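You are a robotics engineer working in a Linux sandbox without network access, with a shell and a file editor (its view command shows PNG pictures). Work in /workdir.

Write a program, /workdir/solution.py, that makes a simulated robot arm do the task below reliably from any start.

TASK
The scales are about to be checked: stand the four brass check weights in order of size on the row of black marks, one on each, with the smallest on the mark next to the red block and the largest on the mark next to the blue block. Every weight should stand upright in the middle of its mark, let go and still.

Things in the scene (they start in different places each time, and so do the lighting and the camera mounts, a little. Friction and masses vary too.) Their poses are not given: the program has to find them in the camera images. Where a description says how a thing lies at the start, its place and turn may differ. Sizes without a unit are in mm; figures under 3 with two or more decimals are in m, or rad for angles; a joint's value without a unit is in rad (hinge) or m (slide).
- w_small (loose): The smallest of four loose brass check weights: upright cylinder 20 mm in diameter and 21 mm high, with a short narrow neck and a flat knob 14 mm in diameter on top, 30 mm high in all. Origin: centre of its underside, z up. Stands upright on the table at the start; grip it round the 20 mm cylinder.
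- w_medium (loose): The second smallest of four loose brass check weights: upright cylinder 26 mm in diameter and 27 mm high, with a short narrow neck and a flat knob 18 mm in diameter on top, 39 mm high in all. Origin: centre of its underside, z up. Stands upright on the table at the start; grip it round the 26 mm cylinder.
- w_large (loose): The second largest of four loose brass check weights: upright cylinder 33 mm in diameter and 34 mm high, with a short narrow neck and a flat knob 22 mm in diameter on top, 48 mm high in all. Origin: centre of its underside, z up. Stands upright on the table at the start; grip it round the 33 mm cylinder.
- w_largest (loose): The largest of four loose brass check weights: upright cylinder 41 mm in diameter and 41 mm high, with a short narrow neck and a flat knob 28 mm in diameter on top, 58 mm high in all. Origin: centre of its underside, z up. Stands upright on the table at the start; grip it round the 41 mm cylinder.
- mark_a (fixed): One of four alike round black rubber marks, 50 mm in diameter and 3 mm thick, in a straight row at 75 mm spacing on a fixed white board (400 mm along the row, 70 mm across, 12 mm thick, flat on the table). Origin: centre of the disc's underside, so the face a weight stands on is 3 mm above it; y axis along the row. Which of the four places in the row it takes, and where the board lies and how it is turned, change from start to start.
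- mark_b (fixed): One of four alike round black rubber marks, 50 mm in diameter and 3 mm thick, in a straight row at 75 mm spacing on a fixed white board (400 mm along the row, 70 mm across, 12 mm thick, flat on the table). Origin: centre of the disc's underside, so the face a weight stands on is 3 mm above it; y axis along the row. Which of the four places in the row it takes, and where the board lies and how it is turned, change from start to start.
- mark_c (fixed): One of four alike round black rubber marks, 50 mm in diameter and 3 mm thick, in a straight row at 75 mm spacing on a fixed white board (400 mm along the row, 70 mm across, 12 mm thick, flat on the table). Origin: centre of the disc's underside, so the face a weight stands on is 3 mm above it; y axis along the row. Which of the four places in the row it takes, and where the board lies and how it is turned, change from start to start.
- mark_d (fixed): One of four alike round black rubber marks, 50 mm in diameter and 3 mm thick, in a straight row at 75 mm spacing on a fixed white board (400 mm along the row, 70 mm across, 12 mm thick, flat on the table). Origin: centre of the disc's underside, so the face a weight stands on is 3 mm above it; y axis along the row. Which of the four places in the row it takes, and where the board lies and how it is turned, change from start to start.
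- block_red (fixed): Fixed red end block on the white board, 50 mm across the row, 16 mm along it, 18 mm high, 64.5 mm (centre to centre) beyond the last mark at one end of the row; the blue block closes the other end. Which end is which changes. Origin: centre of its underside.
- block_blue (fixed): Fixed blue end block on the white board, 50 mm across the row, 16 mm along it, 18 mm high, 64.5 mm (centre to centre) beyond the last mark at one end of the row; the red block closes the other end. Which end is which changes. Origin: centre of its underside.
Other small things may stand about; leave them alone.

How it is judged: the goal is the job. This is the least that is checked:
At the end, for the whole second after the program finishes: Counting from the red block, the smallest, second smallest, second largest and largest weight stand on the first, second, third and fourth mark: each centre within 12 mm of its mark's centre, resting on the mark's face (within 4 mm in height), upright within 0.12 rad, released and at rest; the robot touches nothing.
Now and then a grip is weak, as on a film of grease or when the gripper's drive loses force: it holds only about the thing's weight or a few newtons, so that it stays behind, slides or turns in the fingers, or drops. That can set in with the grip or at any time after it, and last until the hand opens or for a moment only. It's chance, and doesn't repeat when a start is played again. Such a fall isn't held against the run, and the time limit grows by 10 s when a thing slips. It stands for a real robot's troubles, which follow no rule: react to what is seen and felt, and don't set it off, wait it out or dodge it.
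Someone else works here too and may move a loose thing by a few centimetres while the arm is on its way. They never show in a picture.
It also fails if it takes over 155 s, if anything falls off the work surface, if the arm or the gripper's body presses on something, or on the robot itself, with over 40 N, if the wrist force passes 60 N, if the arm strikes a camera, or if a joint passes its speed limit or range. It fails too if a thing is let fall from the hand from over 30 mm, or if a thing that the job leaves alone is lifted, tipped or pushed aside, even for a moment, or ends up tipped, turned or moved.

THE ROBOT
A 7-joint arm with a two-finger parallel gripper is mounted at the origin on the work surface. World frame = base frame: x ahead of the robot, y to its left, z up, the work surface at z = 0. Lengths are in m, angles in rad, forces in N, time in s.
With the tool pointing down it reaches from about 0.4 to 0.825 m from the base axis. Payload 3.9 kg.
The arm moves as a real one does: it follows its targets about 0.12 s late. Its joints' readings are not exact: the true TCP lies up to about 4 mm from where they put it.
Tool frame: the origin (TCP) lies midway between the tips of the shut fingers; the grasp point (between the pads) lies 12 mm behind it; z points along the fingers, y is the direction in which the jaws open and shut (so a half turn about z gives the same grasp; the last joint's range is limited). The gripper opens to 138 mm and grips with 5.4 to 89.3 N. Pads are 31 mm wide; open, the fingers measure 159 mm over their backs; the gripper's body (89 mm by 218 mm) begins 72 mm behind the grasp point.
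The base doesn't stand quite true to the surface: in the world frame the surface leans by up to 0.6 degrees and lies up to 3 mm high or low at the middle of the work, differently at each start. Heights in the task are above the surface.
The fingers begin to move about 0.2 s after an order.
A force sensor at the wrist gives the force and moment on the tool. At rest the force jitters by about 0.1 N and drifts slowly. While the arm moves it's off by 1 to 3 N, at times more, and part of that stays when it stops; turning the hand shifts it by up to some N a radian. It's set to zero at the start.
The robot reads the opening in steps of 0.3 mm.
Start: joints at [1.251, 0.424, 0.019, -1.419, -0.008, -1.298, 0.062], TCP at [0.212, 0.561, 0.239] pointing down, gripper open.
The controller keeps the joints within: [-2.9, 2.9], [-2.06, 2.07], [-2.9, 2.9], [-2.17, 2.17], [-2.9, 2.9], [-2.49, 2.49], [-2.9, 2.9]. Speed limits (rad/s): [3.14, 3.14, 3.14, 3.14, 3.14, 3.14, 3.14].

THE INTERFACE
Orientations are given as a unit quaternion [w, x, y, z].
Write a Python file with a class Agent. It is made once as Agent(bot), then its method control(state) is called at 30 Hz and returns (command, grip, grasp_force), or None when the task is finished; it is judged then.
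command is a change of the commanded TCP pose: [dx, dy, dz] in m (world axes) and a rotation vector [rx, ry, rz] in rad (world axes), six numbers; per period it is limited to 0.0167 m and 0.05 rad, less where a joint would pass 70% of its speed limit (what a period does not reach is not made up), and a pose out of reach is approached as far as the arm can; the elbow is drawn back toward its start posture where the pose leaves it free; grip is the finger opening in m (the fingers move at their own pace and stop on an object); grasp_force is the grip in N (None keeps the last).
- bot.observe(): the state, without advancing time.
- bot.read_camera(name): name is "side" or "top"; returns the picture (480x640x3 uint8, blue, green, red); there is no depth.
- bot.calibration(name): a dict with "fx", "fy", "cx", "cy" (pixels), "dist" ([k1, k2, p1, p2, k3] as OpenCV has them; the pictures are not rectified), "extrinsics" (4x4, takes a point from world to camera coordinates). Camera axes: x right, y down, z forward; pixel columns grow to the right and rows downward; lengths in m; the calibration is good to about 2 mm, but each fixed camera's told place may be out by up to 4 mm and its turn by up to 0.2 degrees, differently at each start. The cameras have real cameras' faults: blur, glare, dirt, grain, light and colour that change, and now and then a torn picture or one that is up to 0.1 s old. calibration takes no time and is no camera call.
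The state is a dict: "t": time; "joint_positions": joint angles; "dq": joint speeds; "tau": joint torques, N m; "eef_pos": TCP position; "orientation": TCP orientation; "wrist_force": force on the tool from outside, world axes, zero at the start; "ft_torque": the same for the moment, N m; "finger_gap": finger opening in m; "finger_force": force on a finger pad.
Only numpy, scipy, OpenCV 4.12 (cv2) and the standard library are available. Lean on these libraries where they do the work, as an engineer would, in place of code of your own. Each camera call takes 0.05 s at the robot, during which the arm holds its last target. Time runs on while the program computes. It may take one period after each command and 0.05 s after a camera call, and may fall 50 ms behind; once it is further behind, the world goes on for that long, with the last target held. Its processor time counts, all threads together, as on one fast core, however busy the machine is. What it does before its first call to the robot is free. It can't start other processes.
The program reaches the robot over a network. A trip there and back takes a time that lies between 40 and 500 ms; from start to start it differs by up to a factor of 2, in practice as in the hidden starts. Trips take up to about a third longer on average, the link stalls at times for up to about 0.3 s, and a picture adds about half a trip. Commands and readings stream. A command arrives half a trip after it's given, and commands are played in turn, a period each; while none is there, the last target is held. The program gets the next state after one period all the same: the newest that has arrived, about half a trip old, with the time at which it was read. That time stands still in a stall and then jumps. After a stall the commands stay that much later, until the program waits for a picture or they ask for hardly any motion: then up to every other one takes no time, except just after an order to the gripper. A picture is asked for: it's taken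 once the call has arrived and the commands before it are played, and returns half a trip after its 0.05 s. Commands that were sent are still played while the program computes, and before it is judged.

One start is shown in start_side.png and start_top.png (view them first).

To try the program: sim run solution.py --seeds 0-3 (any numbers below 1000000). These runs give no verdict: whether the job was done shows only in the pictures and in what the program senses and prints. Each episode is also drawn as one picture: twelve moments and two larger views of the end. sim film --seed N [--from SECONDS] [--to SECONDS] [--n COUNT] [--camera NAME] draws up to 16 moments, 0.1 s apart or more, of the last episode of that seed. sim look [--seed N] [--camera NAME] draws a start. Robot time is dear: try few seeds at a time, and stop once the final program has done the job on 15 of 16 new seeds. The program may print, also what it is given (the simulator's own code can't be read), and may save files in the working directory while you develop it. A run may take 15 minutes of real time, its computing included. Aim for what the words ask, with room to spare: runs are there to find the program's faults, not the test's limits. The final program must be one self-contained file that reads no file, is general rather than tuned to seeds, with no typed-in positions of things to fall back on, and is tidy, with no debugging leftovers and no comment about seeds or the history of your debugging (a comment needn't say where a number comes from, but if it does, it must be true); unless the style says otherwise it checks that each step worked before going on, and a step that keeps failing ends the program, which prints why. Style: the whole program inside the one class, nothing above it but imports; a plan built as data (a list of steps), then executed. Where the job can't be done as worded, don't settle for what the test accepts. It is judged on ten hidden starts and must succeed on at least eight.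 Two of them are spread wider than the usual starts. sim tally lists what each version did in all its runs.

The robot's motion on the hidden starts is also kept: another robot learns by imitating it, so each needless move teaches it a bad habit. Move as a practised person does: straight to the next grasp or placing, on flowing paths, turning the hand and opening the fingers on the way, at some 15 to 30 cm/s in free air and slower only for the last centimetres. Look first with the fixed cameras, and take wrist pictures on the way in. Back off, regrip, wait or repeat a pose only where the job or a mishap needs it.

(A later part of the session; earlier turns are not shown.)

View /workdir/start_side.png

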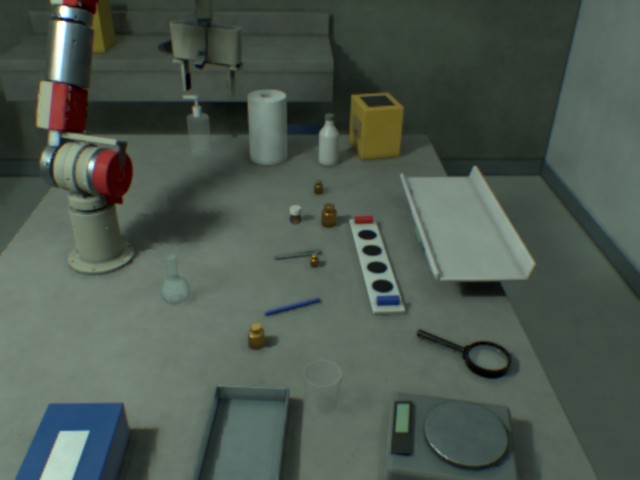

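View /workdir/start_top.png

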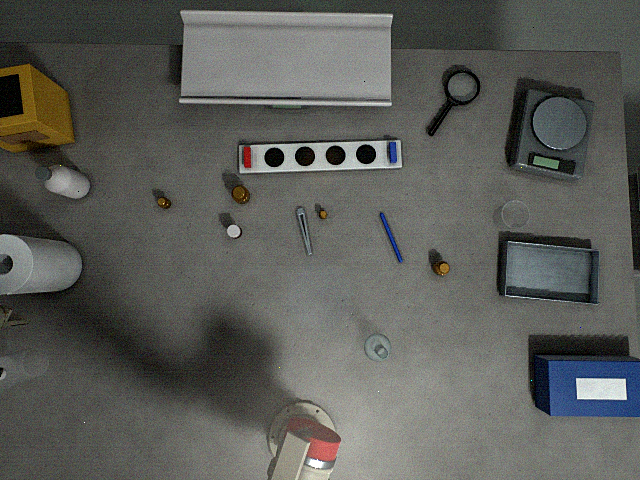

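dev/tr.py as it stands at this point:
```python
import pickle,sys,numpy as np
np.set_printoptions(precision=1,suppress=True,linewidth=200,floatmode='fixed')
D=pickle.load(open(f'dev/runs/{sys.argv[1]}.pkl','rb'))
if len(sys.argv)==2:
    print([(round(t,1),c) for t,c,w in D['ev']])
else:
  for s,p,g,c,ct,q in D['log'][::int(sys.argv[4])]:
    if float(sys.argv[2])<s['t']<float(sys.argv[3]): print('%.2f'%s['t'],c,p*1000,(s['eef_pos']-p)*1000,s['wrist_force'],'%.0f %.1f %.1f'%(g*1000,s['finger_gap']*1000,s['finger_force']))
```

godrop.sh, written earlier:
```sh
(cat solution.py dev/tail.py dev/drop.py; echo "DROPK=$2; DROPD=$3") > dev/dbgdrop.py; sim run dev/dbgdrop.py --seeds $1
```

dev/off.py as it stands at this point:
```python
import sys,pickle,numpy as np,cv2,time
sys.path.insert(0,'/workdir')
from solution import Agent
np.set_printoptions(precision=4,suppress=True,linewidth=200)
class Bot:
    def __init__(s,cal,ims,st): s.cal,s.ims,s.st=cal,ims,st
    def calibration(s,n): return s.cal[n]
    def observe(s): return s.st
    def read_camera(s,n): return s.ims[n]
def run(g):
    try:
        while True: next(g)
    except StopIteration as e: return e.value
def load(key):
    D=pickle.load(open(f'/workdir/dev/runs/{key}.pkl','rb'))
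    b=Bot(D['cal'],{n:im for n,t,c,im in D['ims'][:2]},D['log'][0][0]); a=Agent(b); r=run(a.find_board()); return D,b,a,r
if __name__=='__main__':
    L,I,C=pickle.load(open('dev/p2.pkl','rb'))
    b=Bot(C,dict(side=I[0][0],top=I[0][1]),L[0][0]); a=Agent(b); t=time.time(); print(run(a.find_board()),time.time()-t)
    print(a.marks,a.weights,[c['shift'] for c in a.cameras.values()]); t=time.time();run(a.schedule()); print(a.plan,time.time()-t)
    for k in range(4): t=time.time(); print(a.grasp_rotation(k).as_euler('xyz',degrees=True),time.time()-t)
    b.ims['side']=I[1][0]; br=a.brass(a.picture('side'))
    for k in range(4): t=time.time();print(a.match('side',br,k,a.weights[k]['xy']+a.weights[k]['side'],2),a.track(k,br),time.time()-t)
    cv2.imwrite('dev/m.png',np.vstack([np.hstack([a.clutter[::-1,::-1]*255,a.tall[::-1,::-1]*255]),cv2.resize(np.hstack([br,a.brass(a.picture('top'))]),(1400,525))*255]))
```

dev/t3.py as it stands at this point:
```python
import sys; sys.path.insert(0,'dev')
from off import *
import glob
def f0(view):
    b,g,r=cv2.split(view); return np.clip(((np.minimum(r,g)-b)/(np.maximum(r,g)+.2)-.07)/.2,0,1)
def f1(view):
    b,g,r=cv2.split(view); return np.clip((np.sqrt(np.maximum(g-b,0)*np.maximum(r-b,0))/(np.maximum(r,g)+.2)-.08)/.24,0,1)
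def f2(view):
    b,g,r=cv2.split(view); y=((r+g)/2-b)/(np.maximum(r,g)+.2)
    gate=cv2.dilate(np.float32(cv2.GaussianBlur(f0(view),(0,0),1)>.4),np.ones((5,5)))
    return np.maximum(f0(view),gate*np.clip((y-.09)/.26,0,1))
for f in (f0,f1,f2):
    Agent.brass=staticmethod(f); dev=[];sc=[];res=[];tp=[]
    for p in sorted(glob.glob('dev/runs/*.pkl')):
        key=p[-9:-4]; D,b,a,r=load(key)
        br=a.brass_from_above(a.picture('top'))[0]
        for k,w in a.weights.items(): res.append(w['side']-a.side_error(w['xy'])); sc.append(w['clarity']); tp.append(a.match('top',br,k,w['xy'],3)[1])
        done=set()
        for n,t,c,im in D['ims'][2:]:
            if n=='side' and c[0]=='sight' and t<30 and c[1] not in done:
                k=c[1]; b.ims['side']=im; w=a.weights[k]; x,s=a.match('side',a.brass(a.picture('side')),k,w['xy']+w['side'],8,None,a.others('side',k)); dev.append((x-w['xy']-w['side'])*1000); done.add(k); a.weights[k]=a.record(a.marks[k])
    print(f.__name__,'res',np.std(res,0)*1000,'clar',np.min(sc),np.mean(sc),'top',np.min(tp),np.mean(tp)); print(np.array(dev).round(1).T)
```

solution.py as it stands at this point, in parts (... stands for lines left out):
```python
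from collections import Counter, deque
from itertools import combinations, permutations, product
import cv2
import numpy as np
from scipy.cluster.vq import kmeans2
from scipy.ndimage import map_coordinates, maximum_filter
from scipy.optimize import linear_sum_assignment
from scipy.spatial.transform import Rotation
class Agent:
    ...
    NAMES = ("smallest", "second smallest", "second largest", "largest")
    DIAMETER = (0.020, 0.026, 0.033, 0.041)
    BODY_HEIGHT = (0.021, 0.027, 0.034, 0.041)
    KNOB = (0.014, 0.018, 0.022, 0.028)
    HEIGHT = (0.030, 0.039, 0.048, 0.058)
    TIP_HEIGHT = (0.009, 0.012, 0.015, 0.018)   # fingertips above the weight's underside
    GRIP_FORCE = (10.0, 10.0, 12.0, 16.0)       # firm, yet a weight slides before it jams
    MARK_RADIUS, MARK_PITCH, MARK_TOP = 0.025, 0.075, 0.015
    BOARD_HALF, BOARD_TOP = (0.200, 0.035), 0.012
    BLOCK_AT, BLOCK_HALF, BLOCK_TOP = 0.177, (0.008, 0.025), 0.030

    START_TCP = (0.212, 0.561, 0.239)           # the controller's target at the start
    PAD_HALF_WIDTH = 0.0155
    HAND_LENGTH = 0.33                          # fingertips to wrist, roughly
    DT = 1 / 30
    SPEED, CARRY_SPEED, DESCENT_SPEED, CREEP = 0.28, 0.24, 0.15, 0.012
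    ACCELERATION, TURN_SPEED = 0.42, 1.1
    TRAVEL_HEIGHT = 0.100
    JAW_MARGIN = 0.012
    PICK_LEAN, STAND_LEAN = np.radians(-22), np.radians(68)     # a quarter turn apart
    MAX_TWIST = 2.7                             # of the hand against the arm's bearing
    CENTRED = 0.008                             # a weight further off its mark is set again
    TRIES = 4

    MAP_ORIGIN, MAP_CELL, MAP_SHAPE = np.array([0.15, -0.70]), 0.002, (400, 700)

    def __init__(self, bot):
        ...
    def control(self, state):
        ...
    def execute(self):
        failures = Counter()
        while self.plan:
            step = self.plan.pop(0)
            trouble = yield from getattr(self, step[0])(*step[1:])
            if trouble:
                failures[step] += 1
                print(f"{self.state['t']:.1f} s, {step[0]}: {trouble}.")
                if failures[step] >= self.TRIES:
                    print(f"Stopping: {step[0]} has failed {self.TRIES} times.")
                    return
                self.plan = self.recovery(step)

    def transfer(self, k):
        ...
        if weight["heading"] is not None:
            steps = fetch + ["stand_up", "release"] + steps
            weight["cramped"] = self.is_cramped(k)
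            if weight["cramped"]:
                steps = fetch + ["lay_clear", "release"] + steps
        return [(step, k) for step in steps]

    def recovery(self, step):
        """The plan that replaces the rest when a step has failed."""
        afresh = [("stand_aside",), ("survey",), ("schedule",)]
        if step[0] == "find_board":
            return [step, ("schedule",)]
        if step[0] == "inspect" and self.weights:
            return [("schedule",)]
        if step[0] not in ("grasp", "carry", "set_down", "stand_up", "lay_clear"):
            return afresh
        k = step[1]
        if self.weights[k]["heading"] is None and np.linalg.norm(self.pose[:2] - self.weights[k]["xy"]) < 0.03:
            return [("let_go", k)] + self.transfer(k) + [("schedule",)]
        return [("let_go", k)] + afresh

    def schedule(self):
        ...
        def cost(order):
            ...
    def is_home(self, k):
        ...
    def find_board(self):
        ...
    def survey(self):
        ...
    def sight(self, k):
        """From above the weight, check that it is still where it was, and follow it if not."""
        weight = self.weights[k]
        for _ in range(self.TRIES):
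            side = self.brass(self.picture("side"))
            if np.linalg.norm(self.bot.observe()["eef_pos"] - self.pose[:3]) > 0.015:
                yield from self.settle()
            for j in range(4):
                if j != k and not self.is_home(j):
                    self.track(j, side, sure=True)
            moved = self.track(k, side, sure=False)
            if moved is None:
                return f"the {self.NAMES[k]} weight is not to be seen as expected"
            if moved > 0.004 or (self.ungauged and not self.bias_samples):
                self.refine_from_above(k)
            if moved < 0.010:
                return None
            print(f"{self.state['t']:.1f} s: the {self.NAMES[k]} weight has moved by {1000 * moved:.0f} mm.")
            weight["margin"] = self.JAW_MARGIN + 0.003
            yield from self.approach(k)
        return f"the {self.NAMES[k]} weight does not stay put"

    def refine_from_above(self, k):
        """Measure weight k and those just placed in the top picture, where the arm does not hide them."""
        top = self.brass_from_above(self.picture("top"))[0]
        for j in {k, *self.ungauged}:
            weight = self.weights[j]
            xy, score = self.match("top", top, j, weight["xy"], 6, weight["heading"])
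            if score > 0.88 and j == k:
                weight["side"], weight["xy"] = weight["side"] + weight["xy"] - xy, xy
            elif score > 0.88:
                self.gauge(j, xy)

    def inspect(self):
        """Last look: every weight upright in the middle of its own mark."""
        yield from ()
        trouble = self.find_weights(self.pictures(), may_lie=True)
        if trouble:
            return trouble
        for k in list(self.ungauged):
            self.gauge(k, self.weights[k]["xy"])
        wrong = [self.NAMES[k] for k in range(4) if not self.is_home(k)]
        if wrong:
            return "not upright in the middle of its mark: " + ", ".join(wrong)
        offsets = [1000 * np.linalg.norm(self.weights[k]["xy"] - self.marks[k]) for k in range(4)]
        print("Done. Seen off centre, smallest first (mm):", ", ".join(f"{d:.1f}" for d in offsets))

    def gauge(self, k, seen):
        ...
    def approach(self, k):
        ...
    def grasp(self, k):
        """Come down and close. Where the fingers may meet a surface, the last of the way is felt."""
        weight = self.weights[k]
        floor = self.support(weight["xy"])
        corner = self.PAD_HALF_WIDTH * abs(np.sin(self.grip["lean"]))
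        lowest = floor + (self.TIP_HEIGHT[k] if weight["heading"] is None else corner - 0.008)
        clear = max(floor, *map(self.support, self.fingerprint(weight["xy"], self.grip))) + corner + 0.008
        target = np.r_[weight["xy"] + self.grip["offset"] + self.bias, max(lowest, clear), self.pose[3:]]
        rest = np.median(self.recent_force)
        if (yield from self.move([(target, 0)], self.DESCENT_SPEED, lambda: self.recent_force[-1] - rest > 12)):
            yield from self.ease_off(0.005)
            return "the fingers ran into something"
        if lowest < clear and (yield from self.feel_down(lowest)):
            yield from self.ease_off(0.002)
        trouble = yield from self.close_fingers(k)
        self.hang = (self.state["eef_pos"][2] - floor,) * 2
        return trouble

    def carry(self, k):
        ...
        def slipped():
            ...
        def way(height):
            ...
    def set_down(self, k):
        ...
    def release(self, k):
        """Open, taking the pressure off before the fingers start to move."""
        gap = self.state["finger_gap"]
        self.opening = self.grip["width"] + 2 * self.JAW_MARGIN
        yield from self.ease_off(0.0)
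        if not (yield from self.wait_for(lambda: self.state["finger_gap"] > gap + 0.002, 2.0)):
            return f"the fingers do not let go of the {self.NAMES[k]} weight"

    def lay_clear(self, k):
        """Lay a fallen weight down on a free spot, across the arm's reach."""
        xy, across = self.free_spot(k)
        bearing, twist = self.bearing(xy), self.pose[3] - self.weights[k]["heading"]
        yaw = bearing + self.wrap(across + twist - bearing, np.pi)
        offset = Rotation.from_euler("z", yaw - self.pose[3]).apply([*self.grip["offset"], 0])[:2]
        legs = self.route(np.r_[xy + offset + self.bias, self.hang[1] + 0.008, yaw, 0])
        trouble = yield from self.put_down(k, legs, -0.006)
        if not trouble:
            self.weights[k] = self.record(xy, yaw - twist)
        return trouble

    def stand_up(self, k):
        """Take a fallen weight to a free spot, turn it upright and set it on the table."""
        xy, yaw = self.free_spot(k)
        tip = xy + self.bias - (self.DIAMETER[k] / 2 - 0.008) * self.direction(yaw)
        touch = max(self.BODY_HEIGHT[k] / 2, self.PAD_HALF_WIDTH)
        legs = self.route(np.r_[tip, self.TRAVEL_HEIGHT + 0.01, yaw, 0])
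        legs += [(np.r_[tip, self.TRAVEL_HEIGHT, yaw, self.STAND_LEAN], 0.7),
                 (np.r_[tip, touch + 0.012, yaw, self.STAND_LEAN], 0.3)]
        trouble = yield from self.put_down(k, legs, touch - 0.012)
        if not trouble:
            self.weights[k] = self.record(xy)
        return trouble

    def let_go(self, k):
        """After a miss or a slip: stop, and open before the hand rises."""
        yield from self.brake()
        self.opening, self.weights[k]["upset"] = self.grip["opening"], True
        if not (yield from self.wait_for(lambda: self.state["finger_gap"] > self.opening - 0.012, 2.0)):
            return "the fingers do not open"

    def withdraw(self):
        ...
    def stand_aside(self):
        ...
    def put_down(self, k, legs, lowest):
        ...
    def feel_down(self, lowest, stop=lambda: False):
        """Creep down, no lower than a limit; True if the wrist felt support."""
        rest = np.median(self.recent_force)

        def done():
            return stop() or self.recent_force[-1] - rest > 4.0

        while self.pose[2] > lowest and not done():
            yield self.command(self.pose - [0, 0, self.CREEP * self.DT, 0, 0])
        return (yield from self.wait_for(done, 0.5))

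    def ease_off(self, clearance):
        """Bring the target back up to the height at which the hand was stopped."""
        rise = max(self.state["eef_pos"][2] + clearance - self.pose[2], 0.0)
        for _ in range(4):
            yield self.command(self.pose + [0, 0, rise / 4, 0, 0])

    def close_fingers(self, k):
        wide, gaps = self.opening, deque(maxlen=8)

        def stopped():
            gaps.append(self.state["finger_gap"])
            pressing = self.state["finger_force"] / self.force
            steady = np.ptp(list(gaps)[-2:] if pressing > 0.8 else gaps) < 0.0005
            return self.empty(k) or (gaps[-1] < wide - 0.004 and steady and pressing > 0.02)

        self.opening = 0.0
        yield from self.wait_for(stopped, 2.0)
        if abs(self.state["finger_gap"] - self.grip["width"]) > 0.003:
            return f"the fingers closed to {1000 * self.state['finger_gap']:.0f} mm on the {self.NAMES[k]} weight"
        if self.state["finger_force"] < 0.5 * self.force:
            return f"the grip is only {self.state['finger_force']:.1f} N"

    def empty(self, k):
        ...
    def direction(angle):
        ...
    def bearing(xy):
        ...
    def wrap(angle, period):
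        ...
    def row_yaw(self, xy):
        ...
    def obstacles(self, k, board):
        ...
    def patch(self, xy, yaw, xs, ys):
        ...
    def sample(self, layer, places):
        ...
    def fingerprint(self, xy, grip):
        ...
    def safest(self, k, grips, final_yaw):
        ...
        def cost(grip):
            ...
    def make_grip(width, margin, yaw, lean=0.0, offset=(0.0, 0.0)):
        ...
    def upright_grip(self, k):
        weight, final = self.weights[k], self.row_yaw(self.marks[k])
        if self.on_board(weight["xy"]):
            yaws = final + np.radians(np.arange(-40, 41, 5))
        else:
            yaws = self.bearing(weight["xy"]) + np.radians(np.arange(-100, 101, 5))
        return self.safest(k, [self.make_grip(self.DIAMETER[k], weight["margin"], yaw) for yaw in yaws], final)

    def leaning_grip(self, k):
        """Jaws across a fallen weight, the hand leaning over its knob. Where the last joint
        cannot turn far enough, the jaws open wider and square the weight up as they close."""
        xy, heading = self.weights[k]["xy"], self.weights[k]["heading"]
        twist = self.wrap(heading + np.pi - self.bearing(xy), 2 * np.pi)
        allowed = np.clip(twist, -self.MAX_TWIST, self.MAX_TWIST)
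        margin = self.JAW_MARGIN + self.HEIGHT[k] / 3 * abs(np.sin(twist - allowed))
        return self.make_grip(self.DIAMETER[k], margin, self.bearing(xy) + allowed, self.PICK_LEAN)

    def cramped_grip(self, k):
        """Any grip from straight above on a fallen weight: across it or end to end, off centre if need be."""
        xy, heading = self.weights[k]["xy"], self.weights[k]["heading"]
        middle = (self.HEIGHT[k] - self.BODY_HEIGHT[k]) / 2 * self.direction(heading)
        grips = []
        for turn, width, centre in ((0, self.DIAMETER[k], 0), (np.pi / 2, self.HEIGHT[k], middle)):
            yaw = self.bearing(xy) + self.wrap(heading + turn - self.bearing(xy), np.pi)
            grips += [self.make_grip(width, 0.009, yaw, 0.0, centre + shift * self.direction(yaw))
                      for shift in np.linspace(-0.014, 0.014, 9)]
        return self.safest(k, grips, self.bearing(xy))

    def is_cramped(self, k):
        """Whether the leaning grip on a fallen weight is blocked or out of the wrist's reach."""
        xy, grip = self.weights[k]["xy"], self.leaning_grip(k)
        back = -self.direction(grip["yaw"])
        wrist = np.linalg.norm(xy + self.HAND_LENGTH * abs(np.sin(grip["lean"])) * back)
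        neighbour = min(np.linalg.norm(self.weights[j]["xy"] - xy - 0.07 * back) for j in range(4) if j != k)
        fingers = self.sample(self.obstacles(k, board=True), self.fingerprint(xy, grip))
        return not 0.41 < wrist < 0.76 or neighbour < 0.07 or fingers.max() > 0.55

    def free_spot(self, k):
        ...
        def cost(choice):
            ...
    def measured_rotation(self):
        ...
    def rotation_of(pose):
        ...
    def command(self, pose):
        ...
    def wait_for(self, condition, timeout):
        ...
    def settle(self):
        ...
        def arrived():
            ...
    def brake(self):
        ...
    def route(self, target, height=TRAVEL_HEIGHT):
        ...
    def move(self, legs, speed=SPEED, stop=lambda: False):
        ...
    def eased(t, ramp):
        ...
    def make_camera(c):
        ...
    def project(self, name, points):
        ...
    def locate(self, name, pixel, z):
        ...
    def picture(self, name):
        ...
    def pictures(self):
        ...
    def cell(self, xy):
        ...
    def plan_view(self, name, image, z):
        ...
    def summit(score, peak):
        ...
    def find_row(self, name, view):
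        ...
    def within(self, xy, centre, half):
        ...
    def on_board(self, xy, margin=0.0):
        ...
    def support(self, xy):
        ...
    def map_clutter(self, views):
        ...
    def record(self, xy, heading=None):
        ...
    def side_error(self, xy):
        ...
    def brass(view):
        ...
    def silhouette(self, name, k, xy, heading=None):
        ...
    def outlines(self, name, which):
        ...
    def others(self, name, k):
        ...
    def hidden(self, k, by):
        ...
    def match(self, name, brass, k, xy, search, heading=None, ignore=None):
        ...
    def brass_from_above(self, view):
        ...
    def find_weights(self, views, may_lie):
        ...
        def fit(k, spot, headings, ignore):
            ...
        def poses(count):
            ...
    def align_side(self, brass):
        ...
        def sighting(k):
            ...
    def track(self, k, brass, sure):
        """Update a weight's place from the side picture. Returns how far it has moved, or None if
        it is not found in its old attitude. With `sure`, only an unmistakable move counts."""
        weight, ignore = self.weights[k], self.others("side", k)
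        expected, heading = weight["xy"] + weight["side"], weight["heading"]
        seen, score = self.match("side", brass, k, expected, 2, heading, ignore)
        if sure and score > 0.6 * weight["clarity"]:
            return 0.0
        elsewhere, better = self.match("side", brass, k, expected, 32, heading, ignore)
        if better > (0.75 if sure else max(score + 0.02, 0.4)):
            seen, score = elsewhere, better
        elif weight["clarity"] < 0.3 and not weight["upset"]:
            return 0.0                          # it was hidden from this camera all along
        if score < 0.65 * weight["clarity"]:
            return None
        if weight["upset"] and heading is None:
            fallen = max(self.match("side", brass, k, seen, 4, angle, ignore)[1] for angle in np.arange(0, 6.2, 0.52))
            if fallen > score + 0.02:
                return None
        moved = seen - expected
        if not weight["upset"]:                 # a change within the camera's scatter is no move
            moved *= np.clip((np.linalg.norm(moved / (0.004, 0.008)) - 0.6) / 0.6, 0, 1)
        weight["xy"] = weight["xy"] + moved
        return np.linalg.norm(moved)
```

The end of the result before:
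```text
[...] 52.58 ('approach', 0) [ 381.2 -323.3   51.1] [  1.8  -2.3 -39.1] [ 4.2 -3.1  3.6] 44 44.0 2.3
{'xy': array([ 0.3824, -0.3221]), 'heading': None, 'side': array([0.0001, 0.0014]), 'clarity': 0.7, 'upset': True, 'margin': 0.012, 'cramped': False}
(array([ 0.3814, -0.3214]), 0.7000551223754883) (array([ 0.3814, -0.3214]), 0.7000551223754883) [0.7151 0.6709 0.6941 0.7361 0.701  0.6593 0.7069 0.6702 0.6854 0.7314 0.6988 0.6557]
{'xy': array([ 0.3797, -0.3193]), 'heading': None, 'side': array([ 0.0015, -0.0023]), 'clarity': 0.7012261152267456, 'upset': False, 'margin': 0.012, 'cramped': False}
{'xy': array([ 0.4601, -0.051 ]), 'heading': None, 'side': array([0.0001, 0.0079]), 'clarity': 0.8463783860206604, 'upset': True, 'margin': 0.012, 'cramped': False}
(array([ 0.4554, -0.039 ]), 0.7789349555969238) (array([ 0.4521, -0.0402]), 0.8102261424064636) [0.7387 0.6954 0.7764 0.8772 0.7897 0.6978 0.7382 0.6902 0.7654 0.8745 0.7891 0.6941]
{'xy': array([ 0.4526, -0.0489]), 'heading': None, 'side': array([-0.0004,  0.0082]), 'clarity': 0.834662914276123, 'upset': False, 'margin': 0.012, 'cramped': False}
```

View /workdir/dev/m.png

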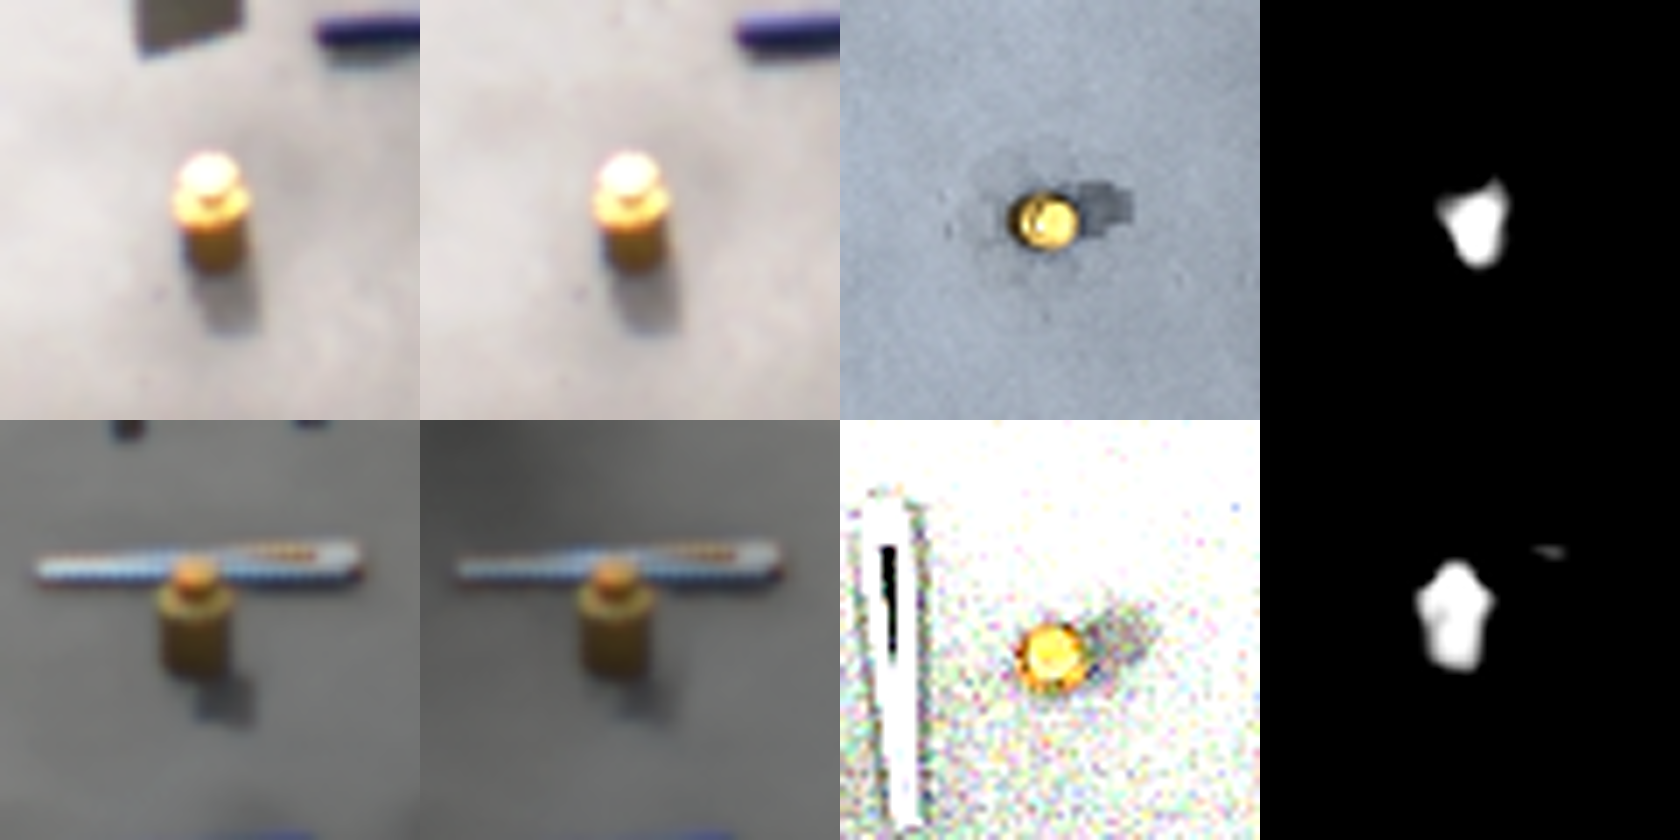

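```bash
cd /workdir; python3 - <<'E'
s=open('solution.py').read()
def rep(a,b):
    global s
    assert s.count(a)==1,(s.count(a),a); s=s.replace(a,b)
def between(a,b,new):
    global s
    i=s.index(a); j=s.index(b,i); s=s[:i]+new+s[j:]
rep("self.plan = self.recovery(step)","self.plan = self.recovery(step, first=failures[step] == 1)")
rep("def recovery(self, step):","def recovery(self, step, first):")
rep('''        if self.weights[k]["heading"] is None and np.linalg.norm(self.pose[:2] - self.weights[k]["xy"]) < 0.03:
''','''        left_behind = np.linalg.norm(self.pose[:2] - self.weights[k]["xy"]) < 0.03
        if first and left_behind and self.weights[k]["heading"] is None:
''')
rep('''            if moved > 0.004 or (self.ungauged and not self.bias_samples):
                self.refine_from_above(k)
''','''            self.refine_from_above([k] if moved > 0.006 else [])
''')
between("    def refine_from_above","    def inspect",'''    def refine_from_above(self, doubtful):
        """Measure doubtful weights, and the first one placed, from above, unless the arm hides them."""
        if not doubtful and (self.bias_samples or not self.ungauged):
            return
        top = self.brass_from_above(self.picture("top"))[0]
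        for k in {*doubtful, *self.ungauged}:
            weight = self.weights[k]
            xy, score = self.match("top", top, k, weight["xy"], 6, weight["heading"])
            if score > 0.87 and k in doubtful:
                weight["side"], weight["xy"] = weight["side"] + weight["xy"] - xy, xy
            elif score > 0.87:
                self.gauge(k, xy)

''')
rep('weight["margin"] = self.JAW_MARGIN + 0.003','weight["margin"] = self.WIDE_MARGIN')
rep("    JAW_MARGIN = 0.012\n","    JAW_MARGIN, WIDE_MARGIN = 0.012, 0.015      # room beside a weight whose place is sure, or less so\n")
rep("0.28, 0.24, 0.15, 0.012","0.28, 0.24, 0.15, 0.010")
rep('''            yield from self.ease_off(0.005)
''','''            yield from self.lift_off(0.007)
''')
rep('''            yield from self.ease_off(0.002)
''','''            yield from self.lift_off(0.0025)
''')
rep('''        yield from self.ease_off(0.0)
''','''        rise = max(self.state["eef_pos"][2] - self.pose[2], 0.0)
        for _ in range(4):
            yield self.command(self.pose + [0, 0, rise / 4, 0, 0])
''')
rep('''            self.weights[k] = self.record(xy, yaw - twist)
''','''            yield from self.lift_off(0.0025)
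            self.weights[k] = self.record(xy, yaw - twist)
''')
between("    def ease_off","    def close_fingers",'''    def lift_off(self, clearance):
        """Free the fingertips from a surface. The joints stick, so the hand must first rise further."""
        touching = np.r_[self.pose[:2], self.state["eef_pos"][2], self.pose[3:]]
        yield from self.move([(touching + [0, 0, 0.007, 0, 0], 0)])
        yield from self.wait_for(lambda: self.state["eef_pos"][2] > touching[2] + 0.001, 0.6)
        yield from self.move([(touching + [0, 0, clearance, 0, 0], 0)])

''')
rep('''        while self.pose[2] > lowest and not done():
            yield self.command(self.pose - [0, 0, self.CREEP * self.DT, 0, 0])
''','''        last = None
        while self.pose[2] > lowest and not done():
            fresh, last = self.state["t"] != last, self.state["t"]      # never feel on with stale readings
            yield self.command(self.pose - [0, 0, fresh * self.CREEP * self.DT, 0, 0])
''')
rep('''        self.opening, self.weights[k]["upset"] = self.grip["opening"], True
''','''        self.opening = self.grip["opening"]
        self.weights[k].update(upset=True, margin=self.WIDE_MARGIN)
''')
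rep('''            self.weights[k] = self.record(xy)
''','''            self.weights[k] = {**self.record(xy), "margin": self.WIDE_MARGIN}
''')
between("    def leaning_grip","    def cramped_grip",'''    def leaning_grip(self, k):
        """Jaws across a fallen weight, the hand leaning over its knob."""
        xy, heading = self.weights[k]["xy"], self.weights[k]["heading"]
        yaw = self.bearing(xy) + self.wrap(heading + np.pi - self.bearing(xy), 2 * np.pi)
        return self.make_grip(self.DIAMETER[k], self.JAW_MARGIN, yaw, self.PICK_LEAN)

''')
rep('''        return not 0.41 < wrist < 0.76 or neighbour < 0.07 or fingers.max() > 0.55
''','''        return (abs(grip["yaw"] - self.bearing(xy)) > self.MAX_TWIST or not 0.42 < wrist < 0.76
                or neighbour < 0.07 or fingers.max() > 0.55)
''')
between('            fallen = max(self.match(','        moved = seen - expected','''            crosswise = np.radians([0, 35, 145, 180, 215, 325])     # lying along the line of sight looks upright
            if max(self.match("side", brass, k, seen, 4, angle, ignore)[1] for angle in crosswise) > score + 0.06:
                return None
''')
open('solution.py','w').write(s)
E
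python3 - <<'E'
import pickle,numpy as np,glob
for key,tm,k in(('55716',11.4,0),('25754',2.0,0),('85784',2.7,0)):
    D=pickle.load(open(f'dev/runs/{key}.pkl','rb')); l=min(D['log'],key=lambda l:abs(l[0]['t']-tm)); w=[e[2] for e in D['ev'] if e[2]][0][k]['xy']; print(l[0]['eef_pos']-np.r_[w,0])
for p in glob.glob('dev/runs/*.pkl'):
    L=pickle.load(open(p,'rb'))['log']; l=min(L,key=lambda l:l[0]['joint_positions'][3]); print(l[3],l[1].round(2),l[0]['joint_positions'][3].round(2), 'stale',np.mean(np.diff([l[0]['t'] for l in L])==0).round(3))
E
bash dev/godrop.sh 6 "[0]" 0.01; bash dev/godrop.sh 11-12 "[1,2]" 0.07
```

```text
[0.13521912 0.11316456 0.10267971]
[-0.18224433  0.11132916  0.20159989]
[-0.07463389  0.12394437  0.1415941 ]
('carry', 0) [0.42 0.03 0.07] -2.12 stale 0.016
('grasp', 2) [ 0.51 -0.08  0.02] -1.94 stale 0.008
('carry', 0) [0.32 0.35 0.07] -1.98 stale 0.0
('carry', 3) [ 0.4  -0.2   0.07] -2.06 stale 0.005
('approach', 0) [ 0.38 -0.32  0.1 ] -2.09 stale 0.002
('carry', 0) [0.48 0.18 0.07] -1.92 stale 0.006
('stand_up', 3) [0.37 0.22 0.11] -2.12 stale 0.002
('approach', 0) [ 0.43 -0.07  0.14] -1.97 stale 0.003
seed 6: ran (75.95 s, 1.7 s of it while the program computed)
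  peaks (forces smoothed over 0.04 s; joint_speed as a share of its limit): {'wrist_N': 21.65, 'joint_speed': 0.55}
  printed:
    15.5 s, carry: the smallest weight slipped out of the fingers.
    Done. Seen off centre, smallest first (mm): 1.9, 2.9, 1.6, 0.5
    key 64667 err [[-0.2, 1.9], [2.8, -0.8], [1.2, -1.0], [-0.5, -0.2]] bias [0.0254 0.601 ]
seed 6 drawn, picture: /workdir/pics/film_16_6.png
1 run
seed 11: ran (57.18 s, 1.09 s of it while the program computed)
  peaks (forces smoothed over 0.04 s; joint_speed as a share of its limit): {'wrist_N': 15.56, 'joint_speed': 0.45}
  printed:
    0.0 s, find_board: nothing looks like the second largest weight.
    7.8 s, carry: the second smallest weight slipped out of the fingers.
    40.9 s, grasp: the fingers closed to 30 mm on the second smallest weight.
    50.1 s, inspect: only 0 weights are in the top picture.
    53.2 s, survey: only 1 weights are in the top picture.
    53.2 s, survey: only 2 weights are in the top picture.
    53.2 s, survey: only 0 weights are in the top picture.
    53.2 s, survey: only 0 weights are in the top picture.
    Stopping: survey has failed 4 times.
    key 33958 err [] bias [0. 0.]
seed 12: stopped at 50.10 s: the force at the wrist passed 60 N (50.1 s, 1.19 s of it while the program computed)
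  peaks (forces smoothed over 0.04 s; joint_speed as a share of its limit): {'wrist_N': 60.43, 'joint_speed': 0.38}
  printed:
    5.3 s, carry: the smallest weight slipped out of the fingers.
    6.0 s: the smallest weight has moved by 10 mm.
    18.8 s, carry: the second largest weight slipped out of the fingers.
    39.2 s, carry: the second smallest weight slipped out of the fingers.
seed 11 drawn, picture: /workdir/pics/film_18_11.png
seed 12 drawn, picture: /workdir/pics/film_18_12.png
2 run
```

```bash
cd /workdir; ls -t dev/runs | head -3; sim film --seed 12 --from 38 --to 50.1 --n 12; python3 - <<'E'
import sys; sys.path.insert(0,'dev')
from off import *
D,b,a,r=load('33958'); T=[];U=[]
I=[(t,c,im) for n,t,c,im in D['ims'] if n=='top']; print([(round(t),c) for t,c,im in I])
for t,c,im in [I[i] for i in(0,1,2,-5,-3,-1)]:
    b.ims['top']=im; br=a.brass(a.picture('top')); T.append(np.vstack([im[120:330,150:550],cv2.cvtColor(np.uint8(br*255),8)[120:330,150:550]]))
cv2.imwrite('dev/m.png',cv2.resize(np.vstack([np.hstack(T[:3]),np.hstack(T[3:])]),None,fx=1.6,fy=1.6))
E
```

View /workdir/dev/m.png

View /workdir/pics/film_18_12.png

```text
33958.pkl
91111.pkl
64667.pkl
picture: /workdir/pics/part_1_12.png
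[(0, ('find_board',)), (0, ('find_board',)), (11, ('survey',)), (23, ('sight', 2)), (30, ('sight', 0)), (39, ('sight', 1)), (42, ('sight', 1)), (50, ('inspect',)), (53, ('survey',)), (53, ('survey',)), (53, ('survey',)), (53, ('survey',))]
```

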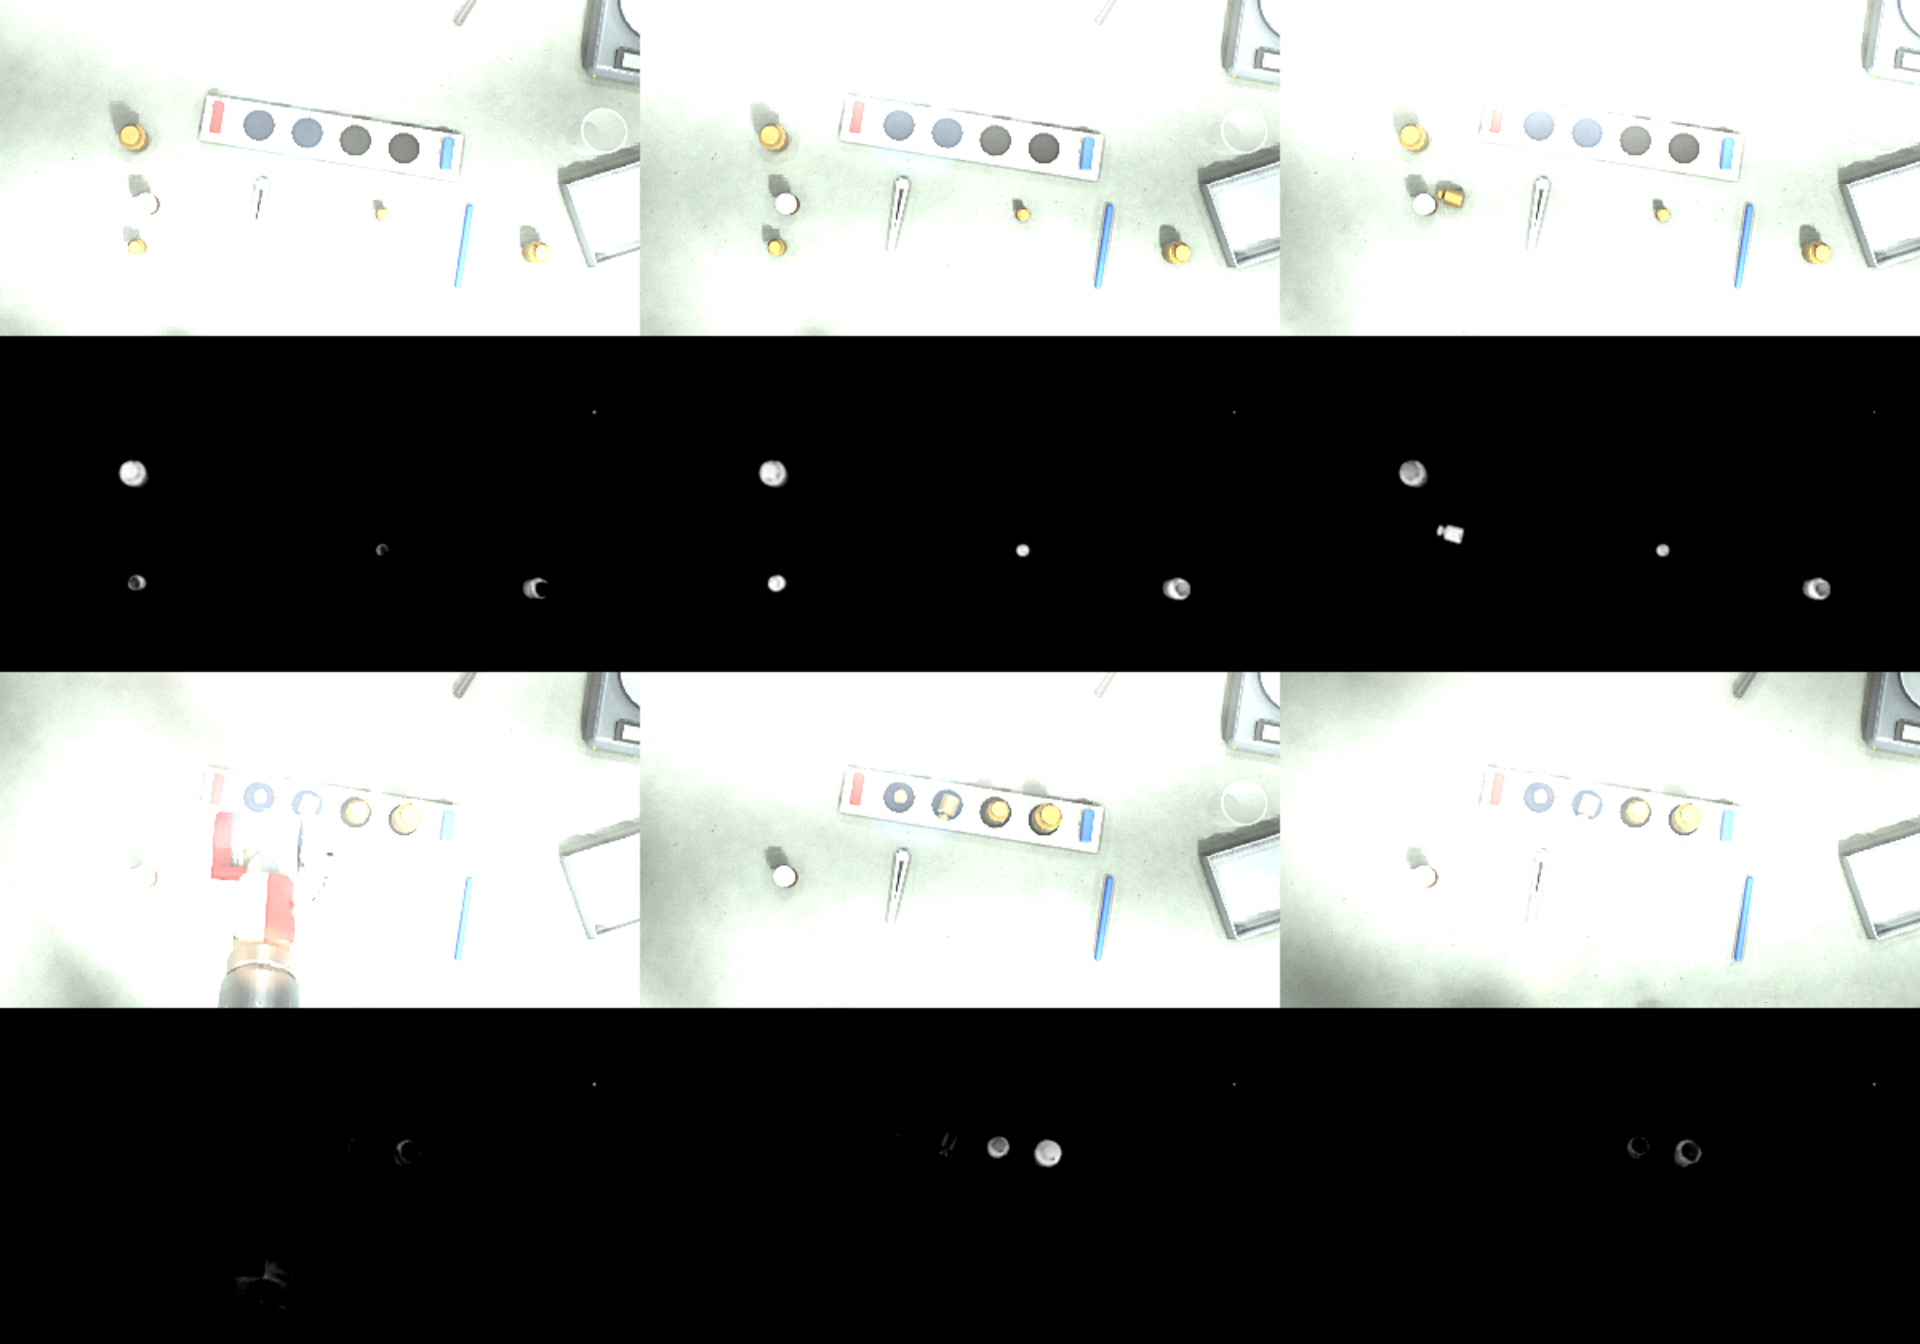

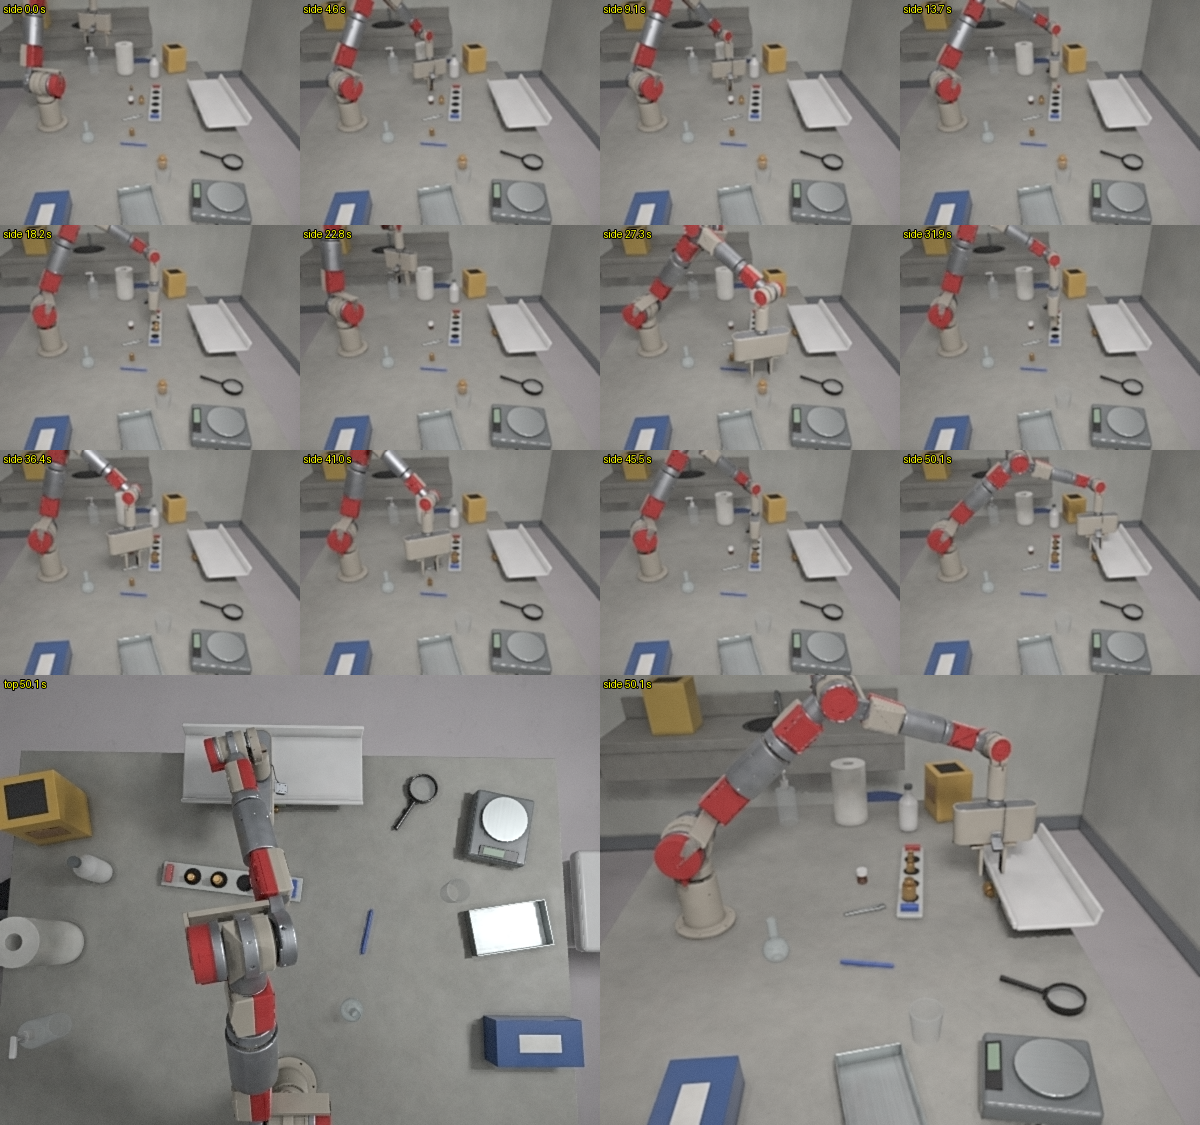

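```bash
cd /workdir; python3 dev/tr.py 33958; python3 - <<'E'
import sys; sys.path.insert(0,'dev')
from off import *
D,b,a,r=load('33958'); b.ims={n:im for n,t,c,im in D['ims'][2:4]}; print(run(a.find_board()))
print([e[2] for e in D['ev'] if e[0]>10.9 and e[1][0]=='approach'][0])
b.ims={n:im for n,t,c,im in D['ims'] if c[0]=='survey' and t<12}; v=a.pictures(); top,sp=a.brass_from_above(v['top']); side=a.brass(v['side']); print(sp)
p=min(sp,key=lambda p:np.linalg.norm(p-[.45,.14]))
for k in (1,2):
  for h in [None,*np.arange(0,6.2,.52)]:
    xy,s=a.match('top',top,k,p,6,h); print(k,h and round(h,2),round(s,3),round(a.match('side',side,k,xy+a.side_error(xy),3,h)[1],3))
u,w=a.project('side',np.r_[p,0.015])[0].astype(int); x,y=a.project('top',np.r_[p,0.015])[0].astype(int)
g=lambda m:cv2.cvtColor(np.uint8(m*255),8)
cv2.imwrite('dev/m.png',cv2.resize(np.hstack([b.ims['side'][w-25:w+25,u-25:u+25],g(side)[w-25:w+25,u-25:u+25],b.ims['top'][y-25:y+25,x-25:x+25],g(top)[y-25:y+25,x-25:x+25]]),None,fx=8,fy=8,interpolation=0))
import glob
for s in range(1,25):
    print(s,[ (int(np.median(im)),round(np.mean(im.min(2)>245),2)) for im in (cv2.imread(f'dev/looks/top_{s}.png')[130:300,130:510],cv2.imread(f'dev/looks/side_{s}.png')[170:350,230:420])],end='; ')
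E
```

View /workdir/dev/m.png

```text
[(0.0, ('find_board',)), (0.0, ('find_board',)), (0.0, ('approach', 1)), (3.8, ('sight', 1)), (3.8, ('grasp', 1)), (5.7, ('carry', 1)), (7.8, ('let_go', 1)), (8.4, ('stand_aside',)), (11.2, ('survey',)), (11.2, ('approach', 3)), (14.5, ('sight', 3)), (14.5, ('grasp', 3)), (16.3, ('carry', 3)), (19.5, ('set_down', 3)), (20.3, ('release', 3)), (20.7, ('approach', 2)), (22.7, ('sight', 2)), (22.7, ('grasp', 2)), (24.8, ('carry', 2)), (27.7, ('set_down', 2)), (28.5, ('release', 2)), (28.9, ('approach', 0)), (30.4, ('sight', 0)), (30.4, ('grasp', 0)), (32.6, ('carry', 0)), (35.2, ('set_down', 0)), (36.0, ('release', 0)), (36.4, ('approach', 1)), (38.7, ('sight', 1)), (38.7, ('grasp', 1)), (40.9, ('let_go', 1)), (41.5, ('approach', 1)), (42.4, ('sight', 1)), (42.4, ('grasp', 1)), (44.7, ('carry', 1)), (47.4, ('set_down', 1)), (48.1, ('release', 1)), (48.6, ('withdraw',)), (50.1, ('inspect',)), (50.1, ('stand_aside',)), (53.1, ('survey',)), (53.2, ('stand_aside',)), (53.2, ('survey',)), (53.2, ('stand_aside',)), (53.2, ('survey',)), (53.2, ('stand_aside',)), (53.2, ('survey',))]
None
{0: {'xy': array([ 0.4224, -0.1819]), 'heading': None, 'side': array([-0.0012,  0.0063]), 'clarity': 0.796357274055481, 'upset': False, 'margin': 0.012, 'cramped': False}, 1: {'xy': array([0.4492, 0.1358]), 'heading': None, 'side': array([-0.0013,  0.0019]), 'clarity': 0.8841199278831482, 'upset': False, 'margin': 0.012, 'cramped': False}, 2: {'xy': array([ 0.3628, -0.41  ]), 'heading': None, 'side': array([-0.0006,  0.006 ]), 'clarity': 0.9235109090805054, 'upset': False, 'margin': 0.012, 'cramped': False}, 3: {'xy': array([0.5409, 0.1971]), 'heading': None, 'side': array([-0.0016,  0.0001]), 'clarity': 0.9016187787055969, 'upset': False, 'margin': 0.012, 'cramped': False}}
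[array([0.5403, 0.1973]), array([ 0.3623, -0.408 ]), array([0.449 , 0.1379]), array([ 0.4216, -0.1798])]
1 None 0.901 0.883
1 0.0 0.762 0.848
1 0.52 0.768 0.816
1 1.04 0.867 0.883
1 1.56 0.869 0.942
1 2.08 0.771 0.868
1 2.6 0.758 0.799
1 3.12 0.766 0.838
1 3.64 0.786 0.813
1 4.16 0.841 0.882
1 4.68 0.837 0.941
1 5.2 0.794 0.858
1 5.72 0.757 0.796
2 None 0.818 0.712
2 0.0 0.629 0.753
2 0.52 0.654 0.688
2 1.04 0.678 0.737
2 1.56 0.677 0.807
2 2.08 0.66 0.742
2 2.6 0.643 0.689
2 3.12 0.63 0.749
2 3.64 0.659 0.685
2 4.16 0.674 0.729
2 4.68 0.678 0.807
2 5.2 0.67 0.741
2 5.72 0.645 0.688
1 [(174, np.float64(0.04)), (99, np.float64(0.0))]; 2 [(135, np.float64(0.0)), (127, np.float64(0.0))]; 3 [(148, np.float64(0.01)), (84, np.float64(0.0))]; 4 [(154, np.float64(0.04)), (71, np.float64(0.0))]; 5 [(198, np.float64(0.05)), (186, np.float64(0.03))]; 6 [(130, np.float64(0.0)), (127, np.float64(0.0))]; 7 [(165, np.float64(0.04)), (148, np.float64(0.0))]; 8 [(97, np.float64(0.0)), (118, np.float64(0.0))]; 9 [(255, np.float64(0.7)), (111, np.float64(0.0))]; 10 [(175, np.float64(0.05)), (70, np.float64(0.0))]; 11 [(255, np.float64(0.54)), (125, np.float64(0.0))]; 12 [(198, np.float64(0.03)), (83, np.float64(0.0))]; 13 [(132, np.float64(0.02)), (75, np.float64(0.0))]; 14 [(181, np.float64(0.04)), (171, np.float64(0.0))]; 15 [(171, np.float64(0.04)), (97, np.float64(0.0))]; 16 [(187, np.float64(0.03)), (126, np.float64(0.0))]; 17 [(218, np.float64(0.1)), (121, np.float64(0.0))]; 18 [(255, np.float64(0.62)), (156, np.float64(0.0))]; 19 [(124, np.float64(0.01)), (99, np.float64(0.0))]; 20 [(139, np.float64(0.04)), (73, np.float64(0.0))]; 21 [(187, np.float64(0.04)), (118, np.float64(0.0))]; 22 [(136, np.float64(0.04)), (117, np.float64(0.0))]; 23 [(151, np.float64(0.0)), (126, np.float64(0.0))]; 24 [(115, np.float64(0.0)), (73, np.float64(0.0))];
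```

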